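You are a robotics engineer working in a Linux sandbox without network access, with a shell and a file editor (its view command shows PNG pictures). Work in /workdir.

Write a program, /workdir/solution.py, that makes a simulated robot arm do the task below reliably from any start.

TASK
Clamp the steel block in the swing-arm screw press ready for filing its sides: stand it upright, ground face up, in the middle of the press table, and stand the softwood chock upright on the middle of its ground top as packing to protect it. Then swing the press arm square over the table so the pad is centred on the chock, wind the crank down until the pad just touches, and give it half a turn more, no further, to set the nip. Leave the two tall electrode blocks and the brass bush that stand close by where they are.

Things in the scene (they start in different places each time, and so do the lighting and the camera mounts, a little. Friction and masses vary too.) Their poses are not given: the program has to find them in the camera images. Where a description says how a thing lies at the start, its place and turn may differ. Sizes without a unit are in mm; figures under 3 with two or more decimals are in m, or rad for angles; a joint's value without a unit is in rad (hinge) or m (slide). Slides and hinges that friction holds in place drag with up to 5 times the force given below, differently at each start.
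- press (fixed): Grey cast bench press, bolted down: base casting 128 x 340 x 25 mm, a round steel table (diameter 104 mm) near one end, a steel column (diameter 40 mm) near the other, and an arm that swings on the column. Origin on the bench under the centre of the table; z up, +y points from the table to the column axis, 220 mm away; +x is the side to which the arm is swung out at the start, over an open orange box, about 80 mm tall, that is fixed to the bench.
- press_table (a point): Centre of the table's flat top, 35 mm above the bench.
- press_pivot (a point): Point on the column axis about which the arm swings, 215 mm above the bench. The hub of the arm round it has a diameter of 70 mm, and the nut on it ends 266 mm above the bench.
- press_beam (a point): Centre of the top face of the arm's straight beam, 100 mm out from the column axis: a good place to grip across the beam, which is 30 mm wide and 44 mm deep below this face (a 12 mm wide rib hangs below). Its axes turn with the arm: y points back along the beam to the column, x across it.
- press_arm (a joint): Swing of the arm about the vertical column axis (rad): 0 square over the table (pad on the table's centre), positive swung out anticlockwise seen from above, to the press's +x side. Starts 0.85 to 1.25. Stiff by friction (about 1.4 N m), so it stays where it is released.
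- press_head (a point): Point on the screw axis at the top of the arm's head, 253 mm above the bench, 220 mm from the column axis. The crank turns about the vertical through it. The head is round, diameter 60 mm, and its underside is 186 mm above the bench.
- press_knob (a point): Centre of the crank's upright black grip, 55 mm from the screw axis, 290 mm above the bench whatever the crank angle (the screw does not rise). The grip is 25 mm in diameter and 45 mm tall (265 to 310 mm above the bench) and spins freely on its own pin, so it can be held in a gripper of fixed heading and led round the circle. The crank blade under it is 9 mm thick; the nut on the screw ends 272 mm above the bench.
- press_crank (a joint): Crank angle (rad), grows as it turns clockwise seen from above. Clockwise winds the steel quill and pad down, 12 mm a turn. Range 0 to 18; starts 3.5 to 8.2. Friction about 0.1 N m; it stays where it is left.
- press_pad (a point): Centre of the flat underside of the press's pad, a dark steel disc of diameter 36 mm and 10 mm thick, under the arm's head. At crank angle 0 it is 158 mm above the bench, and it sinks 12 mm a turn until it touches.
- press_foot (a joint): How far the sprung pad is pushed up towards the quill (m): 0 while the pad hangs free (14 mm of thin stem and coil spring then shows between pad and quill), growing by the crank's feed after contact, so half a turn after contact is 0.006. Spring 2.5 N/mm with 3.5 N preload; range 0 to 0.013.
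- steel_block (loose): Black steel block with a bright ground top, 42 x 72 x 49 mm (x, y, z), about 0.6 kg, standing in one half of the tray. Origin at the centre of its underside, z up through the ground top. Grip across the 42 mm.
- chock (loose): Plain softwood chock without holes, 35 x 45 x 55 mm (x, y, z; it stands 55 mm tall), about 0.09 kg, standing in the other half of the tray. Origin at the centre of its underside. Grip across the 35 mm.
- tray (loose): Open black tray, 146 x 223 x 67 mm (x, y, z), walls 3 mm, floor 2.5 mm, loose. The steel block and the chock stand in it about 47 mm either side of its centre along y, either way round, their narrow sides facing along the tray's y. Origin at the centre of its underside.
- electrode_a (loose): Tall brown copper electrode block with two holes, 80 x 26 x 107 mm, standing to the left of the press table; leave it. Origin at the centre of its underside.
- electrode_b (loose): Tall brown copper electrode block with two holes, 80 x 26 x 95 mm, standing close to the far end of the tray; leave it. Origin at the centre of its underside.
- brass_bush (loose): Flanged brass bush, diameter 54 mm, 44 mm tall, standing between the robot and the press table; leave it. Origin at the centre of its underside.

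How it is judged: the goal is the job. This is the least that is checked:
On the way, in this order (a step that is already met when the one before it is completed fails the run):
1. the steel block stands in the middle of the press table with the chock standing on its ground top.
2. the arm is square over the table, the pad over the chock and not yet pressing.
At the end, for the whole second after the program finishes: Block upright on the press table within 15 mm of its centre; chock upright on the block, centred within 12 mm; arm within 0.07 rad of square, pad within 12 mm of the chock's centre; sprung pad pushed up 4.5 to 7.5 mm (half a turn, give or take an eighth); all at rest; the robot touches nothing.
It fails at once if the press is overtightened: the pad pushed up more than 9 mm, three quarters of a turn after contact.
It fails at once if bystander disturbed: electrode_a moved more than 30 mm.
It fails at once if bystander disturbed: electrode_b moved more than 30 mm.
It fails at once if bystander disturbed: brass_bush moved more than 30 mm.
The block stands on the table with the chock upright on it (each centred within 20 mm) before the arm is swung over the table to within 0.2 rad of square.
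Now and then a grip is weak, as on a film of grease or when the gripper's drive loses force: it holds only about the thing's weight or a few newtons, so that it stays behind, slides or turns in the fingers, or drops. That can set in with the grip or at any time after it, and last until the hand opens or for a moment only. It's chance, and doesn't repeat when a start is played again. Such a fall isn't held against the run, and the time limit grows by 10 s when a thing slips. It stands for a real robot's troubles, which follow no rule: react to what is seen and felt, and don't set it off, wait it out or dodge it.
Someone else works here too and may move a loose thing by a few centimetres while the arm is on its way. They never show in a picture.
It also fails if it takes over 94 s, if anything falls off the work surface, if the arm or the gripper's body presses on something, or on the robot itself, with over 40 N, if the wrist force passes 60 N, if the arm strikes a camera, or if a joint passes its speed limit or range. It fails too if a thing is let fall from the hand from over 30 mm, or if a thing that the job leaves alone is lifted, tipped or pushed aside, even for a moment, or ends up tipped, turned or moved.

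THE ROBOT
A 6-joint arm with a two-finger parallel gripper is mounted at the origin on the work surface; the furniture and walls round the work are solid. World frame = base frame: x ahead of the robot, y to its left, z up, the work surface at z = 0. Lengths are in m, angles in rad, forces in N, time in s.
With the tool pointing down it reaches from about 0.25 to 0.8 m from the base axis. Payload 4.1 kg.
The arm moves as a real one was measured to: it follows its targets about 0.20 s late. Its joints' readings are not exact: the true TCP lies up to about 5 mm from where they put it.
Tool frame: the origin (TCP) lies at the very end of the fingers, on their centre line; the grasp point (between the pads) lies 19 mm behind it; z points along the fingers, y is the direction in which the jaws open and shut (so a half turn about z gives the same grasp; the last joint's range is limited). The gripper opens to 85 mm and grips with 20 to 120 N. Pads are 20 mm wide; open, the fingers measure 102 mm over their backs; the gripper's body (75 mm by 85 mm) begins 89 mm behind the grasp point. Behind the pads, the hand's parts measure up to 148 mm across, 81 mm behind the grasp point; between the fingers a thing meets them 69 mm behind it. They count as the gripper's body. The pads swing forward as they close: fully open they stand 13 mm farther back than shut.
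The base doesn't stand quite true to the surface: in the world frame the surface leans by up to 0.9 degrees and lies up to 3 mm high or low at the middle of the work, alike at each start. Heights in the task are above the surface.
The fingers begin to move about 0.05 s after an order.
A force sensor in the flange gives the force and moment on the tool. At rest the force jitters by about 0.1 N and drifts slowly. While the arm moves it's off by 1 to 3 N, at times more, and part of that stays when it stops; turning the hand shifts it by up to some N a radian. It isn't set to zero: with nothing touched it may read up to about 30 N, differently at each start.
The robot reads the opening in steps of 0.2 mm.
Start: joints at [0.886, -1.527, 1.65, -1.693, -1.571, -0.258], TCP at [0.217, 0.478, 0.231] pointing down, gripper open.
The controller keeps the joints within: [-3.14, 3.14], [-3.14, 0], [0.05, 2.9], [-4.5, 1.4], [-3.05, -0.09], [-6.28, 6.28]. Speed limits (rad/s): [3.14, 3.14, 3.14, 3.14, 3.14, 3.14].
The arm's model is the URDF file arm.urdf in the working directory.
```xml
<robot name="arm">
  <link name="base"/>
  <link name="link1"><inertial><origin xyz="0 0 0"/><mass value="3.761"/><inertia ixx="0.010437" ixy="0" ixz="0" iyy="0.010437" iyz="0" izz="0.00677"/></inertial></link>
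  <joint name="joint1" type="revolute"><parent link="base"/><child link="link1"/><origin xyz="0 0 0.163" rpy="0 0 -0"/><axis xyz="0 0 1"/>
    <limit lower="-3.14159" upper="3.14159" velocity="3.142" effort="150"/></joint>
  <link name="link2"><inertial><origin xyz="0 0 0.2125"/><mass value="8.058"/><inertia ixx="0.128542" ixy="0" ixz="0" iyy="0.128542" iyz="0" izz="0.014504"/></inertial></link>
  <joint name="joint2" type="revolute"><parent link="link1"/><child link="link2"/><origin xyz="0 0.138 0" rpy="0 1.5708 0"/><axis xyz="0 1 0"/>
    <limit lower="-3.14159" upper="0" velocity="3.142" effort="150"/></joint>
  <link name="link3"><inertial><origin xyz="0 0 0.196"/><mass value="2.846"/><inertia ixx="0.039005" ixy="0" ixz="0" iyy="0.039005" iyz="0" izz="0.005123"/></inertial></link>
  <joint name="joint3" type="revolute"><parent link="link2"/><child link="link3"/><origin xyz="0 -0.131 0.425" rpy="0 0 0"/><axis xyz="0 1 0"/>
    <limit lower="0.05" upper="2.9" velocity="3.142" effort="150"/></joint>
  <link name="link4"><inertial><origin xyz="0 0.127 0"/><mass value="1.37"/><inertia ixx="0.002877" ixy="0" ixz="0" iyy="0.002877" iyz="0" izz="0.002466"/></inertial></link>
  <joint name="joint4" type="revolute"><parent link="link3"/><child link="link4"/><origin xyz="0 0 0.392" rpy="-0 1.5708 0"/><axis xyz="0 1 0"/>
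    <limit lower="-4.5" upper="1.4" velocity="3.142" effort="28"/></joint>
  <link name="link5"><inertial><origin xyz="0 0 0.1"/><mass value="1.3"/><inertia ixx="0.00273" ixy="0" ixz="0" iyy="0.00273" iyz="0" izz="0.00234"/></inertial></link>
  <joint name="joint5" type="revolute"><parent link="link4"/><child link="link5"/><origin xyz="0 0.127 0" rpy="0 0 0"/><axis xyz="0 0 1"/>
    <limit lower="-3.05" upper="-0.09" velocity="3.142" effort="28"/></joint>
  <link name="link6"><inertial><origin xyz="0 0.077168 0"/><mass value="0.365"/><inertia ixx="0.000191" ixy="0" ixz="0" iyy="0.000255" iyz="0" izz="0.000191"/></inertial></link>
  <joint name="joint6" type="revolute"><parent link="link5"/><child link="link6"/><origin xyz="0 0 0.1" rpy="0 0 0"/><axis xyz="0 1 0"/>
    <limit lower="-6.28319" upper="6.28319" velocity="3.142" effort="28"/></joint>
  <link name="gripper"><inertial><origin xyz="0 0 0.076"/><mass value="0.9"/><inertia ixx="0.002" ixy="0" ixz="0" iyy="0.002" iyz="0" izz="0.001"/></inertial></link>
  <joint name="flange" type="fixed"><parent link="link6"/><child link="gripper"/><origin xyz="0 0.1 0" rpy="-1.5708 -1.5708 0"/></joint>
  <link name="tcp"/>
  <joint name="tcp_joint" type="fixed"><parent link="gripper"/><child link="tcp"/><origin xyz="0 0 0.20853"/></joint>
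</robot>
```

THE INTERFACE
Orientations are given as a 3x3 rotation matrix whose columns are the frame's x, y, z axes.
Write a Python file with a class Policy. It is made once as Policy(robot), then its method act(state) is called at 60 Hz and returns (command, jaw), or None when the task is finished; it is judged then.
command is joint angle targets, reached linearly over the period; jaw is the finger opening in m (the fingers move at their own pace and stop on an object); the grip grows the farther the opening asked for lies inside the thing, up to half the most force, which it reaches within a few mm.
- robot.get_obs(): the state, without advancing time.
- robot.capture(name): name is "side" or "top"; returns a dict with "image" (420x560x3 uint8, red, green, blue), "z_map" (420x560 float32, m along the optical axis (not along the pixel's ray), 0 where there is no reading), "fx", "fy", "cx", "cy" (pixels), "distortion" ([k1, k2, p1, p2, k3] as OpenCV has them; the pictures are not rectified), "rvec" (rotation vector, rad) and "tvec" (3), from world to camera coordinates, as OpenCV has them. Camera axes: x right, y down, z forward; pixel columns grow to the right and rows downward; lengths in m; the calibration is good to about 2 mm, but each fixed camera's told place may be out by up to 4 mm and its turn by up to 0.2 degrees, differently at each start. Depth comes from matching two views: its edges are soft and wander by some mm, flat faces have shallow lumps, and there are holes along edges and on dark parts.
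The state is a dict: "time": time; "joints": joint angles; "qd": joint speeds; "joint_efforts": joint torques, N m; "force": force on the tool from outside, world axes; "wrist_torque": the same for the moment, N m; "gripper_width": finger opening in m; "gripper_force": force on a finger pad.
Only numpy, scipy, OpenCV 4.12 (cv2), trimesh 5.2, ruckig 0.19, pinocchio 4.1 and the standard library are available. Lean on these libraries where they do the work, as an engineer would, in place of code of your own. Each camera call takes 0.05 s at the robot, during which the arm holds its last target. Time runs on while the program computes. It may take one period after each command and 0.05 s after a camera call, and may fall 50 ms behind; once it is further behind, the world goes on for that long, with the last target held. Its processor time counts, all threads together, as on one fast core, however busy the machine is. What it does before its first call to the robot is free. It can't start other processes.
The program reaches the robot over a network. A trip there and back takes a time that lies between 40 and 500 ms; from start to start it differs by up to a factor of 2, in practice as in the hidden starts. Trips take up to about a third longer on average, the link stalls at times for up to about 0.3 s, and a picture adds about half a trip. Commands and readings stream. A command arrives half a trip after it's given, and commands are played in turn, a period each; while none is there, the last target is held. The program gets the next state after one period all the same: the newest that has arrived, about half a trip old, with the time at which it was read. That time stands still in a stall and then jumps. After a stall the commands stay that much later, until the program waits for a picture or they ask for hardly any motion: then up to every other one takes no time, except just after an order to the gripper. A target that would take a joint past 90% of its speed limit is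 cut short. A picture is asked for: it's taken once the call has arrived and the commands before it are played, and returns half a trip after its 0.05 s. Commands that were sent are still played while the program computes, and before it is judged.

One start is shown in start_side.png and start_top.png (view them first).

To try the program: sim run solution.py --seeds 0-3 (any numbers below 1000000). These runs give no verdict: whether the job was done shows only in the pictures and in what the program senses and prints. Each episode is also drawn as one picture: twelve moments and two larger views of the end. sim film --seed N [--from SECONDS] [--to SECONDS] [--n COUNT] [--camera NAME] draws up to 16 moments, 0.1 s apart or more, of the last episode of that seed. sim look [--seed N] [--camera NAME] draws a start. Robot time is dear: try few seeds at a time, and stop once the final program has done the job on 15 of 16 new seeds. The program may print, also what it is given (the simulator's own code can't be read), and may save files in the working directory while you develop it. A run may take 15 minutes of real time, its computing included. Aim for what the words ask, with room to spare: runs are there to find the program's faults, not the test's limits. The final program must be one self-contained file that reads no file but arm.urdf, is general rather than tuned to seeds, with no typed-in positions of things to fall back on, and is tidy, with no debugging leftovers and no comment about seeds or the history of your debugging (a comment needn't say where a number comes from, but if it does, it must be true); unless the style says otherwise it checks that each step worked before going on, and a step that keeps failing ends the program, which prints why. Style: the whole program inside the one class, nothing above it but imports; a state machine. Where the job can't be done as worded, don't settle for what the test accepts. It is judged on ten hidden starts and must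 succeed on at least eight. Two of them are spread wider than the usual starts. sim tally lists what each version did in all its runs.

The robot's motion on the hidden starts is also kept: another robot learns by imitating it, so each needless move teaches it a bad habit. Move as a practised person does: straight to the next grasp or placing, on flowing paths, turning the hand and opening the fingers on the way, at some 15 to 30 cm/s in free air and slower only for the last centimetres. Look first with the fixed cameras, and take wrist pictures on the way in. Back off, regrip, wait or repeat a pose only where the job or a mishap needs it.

View /workdir/start_side.png

View /workdir/start_top.png

```bash
cd /workdir; ls -la; sim --help; cat arm.urdf | head -5; nproc; python3 -c "import sys; print(sys.version)"; pip list 2>/dev/null
```

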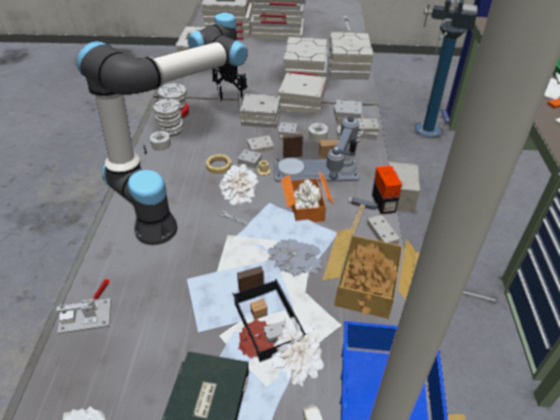

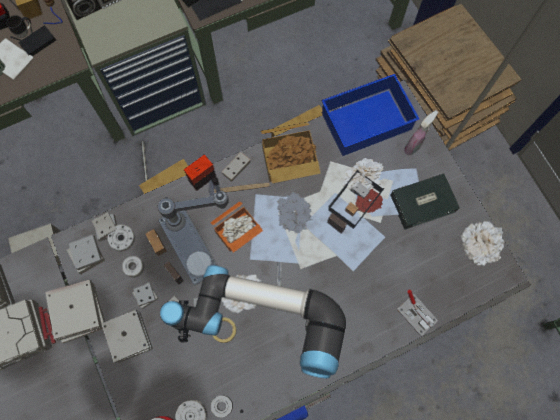

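```text
total 760
drwxr-xr-x  3 agent agent   4096 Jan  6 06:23 .
drwxr-xr-x 23 root  root    4096 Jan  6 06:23 ..
-rw-r--r--  1 agent agent   2854 Jan  1  1970 arm.urdf
drwxr-xr-x  2 agent agent   4096 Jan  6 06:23 pics
-rw-r--r--  1 agent agent 347050 Jan  1  1970 start_side.png
-rw-r--r--  1 agent agent 411998 Jan  1  1970 start_top.png
usage: sim [-h] {run,look,film,tally} ...

positional arguments:
  {run,look,film,tally}

options:
  -h, --help            show this help message and exit
<robot name="arm">
  <link name="base"/>
  <link name="link1"><inertial><origin xyz="0 0 0"/><mass value="3.761"/><inertia ixx="0.010437" ixy="0" ixz="0" iyy="0.010437" iyz="0" izz="0.00677"/></inertial></link>
  <joint name="joint1" type="revolute"><parent link="base"/><child link="link1"/><origin xyz="0 0 0.163" rpy="0 0 -0"/><axis xyz="0 0 1"/>
    <limit lower="-3.14159" upper="3.14159" velocity="3.142" effort="150"/></joint>
4
3.13.15 (main, Aug  5 2026, 12:25:43) [GCC 15.3.0]
```

```bash
cd /workdir; for c in run look film tally; do sim $c --help; done; ls pics; python3 -c "
import cv2,scipy,numpy;print(cv2.__version__,scipy.__version__,numpy.__version__)
import matplotlib"; sim tally
```

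```text
usage: sim run [-h] [--seeds SEEDS] [--film] program

positional arguments:
  program

options:
  -h, --help     show this help message and exit
  --seeds SEEDS
  --film
usage: sim look [-h] [--seed SEED] [--camera CAMERA]

options:
  -h, --help       show this help message and exit
  --seed SEED
  --camera CAMERA
usage: sim film [-h] [--seed SEED] [--from START] [--to STOP] [--n N]
                [--camera CAMERA]

options:
  -h, --help       show this help message and exit
  --seed SEED
  --from START
  --to STOP
  --n N
  --camera CAMERA
usage: sim tally [-h] [program]

positional arguments:
  program

options:
  -h, --help  show this help message and exit
4.12.0 1.16.1 2.3.5
no runs yet
Traceback (most recent call last):
  File "<string>", line 3, in <module>
    import matplotlib
ModuleNotFoundError: No module named 'matplotlib'
```

```bash
cd /workdir; mkdir -p data; cat > grab.py <<'E'
import numpy as np, pickle, time, os, glob
class Policy:
    def __init__(s, robot):
        s.r=robot
    def act(s, st):
        d={'state':st,'side':[],'top':[]}
        for i in range(2):
            for n in ('top','side'):
                d[n].append(s.r.capture(n)); print(n, s.r.get_obs()['time'])
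        k=len(glob.glob('/workdir/data/g*.pkl'))
        pickle.dump(d,open('/workdir/data/g%d_%d.pkl'%(time.time()*1000,os.getpid()),'wb'))
        print(st, d['top'][0]['tvec'])
        return None
E
time sim run grab.py --seeds 0-3; ls data pics
```

```text
seed 0: ran (1.77 s)
  peaks (forces smoothed over 0.04 s; joint_speed as a share of its limit): {'wrist_N': 0.02, 'joint_speed': 0.0}
  printed:
    top 0.0917
    side 0.225
    top 0.3333
    side 0.4583
    {'time': 0.0, 'joints': array([ 0.885876, -1.527108,  1.649652, -1.693188, -1.5708  , -0.258168]), 'qd': array([ 0.00155848, -0.00067531, -0.00293326, -0.00160185, -0.00214158,
           -0.00020713]), 'joint_efforts': array([ 7.61992651e-02, -2.49465514e+01, -2.29644170e+01, -2.56543822e+00,
           -1.69781306e-02,  1.73587792e-02]), 'force': array([  4.82686017,   9.19634465, -15.39871734]), 'wrist_torque': array([ 0.21587969, -0.27516636, -0.09540249]), 'gripper_force': 0.0, 'gripper_width': 0.085505} [0.19694603 0.47405038 2.29985981]
seed 1: ran (1.91 s)
  peaks (forces smoothed over 0.04 s; joint_speed as a share of its limit): {'wrist_N': 0.03, 'joint_speed': 0.0}
  printed:
    top 0.1167
    side 0.2667
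    top 0.4167
    side 0.575
    {'time': 0.0, 'joints': array([ 0.8859  , -1.527084,  1.649604, -1.693224, -1.570788, -0.258084]), 'qd': array([-0.00053526,  0.00080063, -0.0024867 , -0.00046775,  0.00368463,
            0.00243469]), 'joint_efforts': array([  0.08559699, -25.00337944, -22.94296816,  -2.55900238,
             0.0309106 ,   0.04038064]), 'force': array([ 1.34714271, -8.82481047, -3.97232342]), 'wrist_torque': array([-0.08213845,  0.04498256, -0.10965062]), 'gripper_force': 0.0, 'gripper_width': 0.085505} [0.19489887 0.44301123 2.30179144]
seed 2: ran (1.77 s)
  peaks (forces smoothed over 0.04 s; joint_speed as a share of its limit): {'wrist_N': 0.02, 'joint_speed': 0.0}
  printed:
    top 0.1
    side 0.2083
    top 0.3333
    side 0.45
    {'time': 0.0, 'joints': array([ 0.885948, -1.527084,  1.649628, -1.693188, -1.570824, -0.25806 ]), 'qd': array([-0.00091283, -0.00108972,  0.00202414,  0.00075067,  0.00221757,
           -0.00243342]), 'joint_efforts': array([ 7.63549483e-02, -2.50415799e+01, -2.29661106e+01, -2.56630215e+00,
           -1.30458236e-02, -3.11928632e-02]), 'force': array([ -0.36161496,  -3.31538972, -13.23010969]), 'wrist_torque': array([ 0.12926582,  0.17312567, -0.0451793 ]), 'gripper_force': 0.0, 'gripper_width': 0.085505} [0.19612025 0.46003427 2.32534917]
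seed 3: ran (1.92 s)
  peaks (forces smoothed over 0.04 s; joint_speed as a share of its limit): {'wrist_N': 0.03, 'joint_speed': 0.0}
  printed:
    top 0.125
    side 0.275
    top 0.4333
    side 0.5917
    {'time': 0.0, 'joints': array([ 0.885912, -1.527084,  1.649592, -1.6932  , -1.570752, -0.258096]), 'qd': array([-0.00141145,  0.00177967,  0.00043012,  0.00135336, -0.00021515,
           -0.00172241]), 'joint_efforts': array([ 4.00835450e-02, -2.51057603e+01, -2.29758738e+01, -2.51768260e+00,
            7.40431635e-03, -6.19068124e-03]), 'force': array([4.35825813, 0.02923351, 0.49833427]), 'wrist_torque': array([-0.0057076 , -0.05648946, -0.02174331]), 'gripper_force': 0.0, 'gripper_width': 0.085505} [0.18482905 0.46283965 2.32019714]
4 run
data:
g1799216645819_952.pkl
g1799216645960_950.pkl
g1799216646126_954.pkl
g1799216646344_949.pkl

pics:

real	0m10.469s
user	0m0.028s
sys	0m0.004s
```

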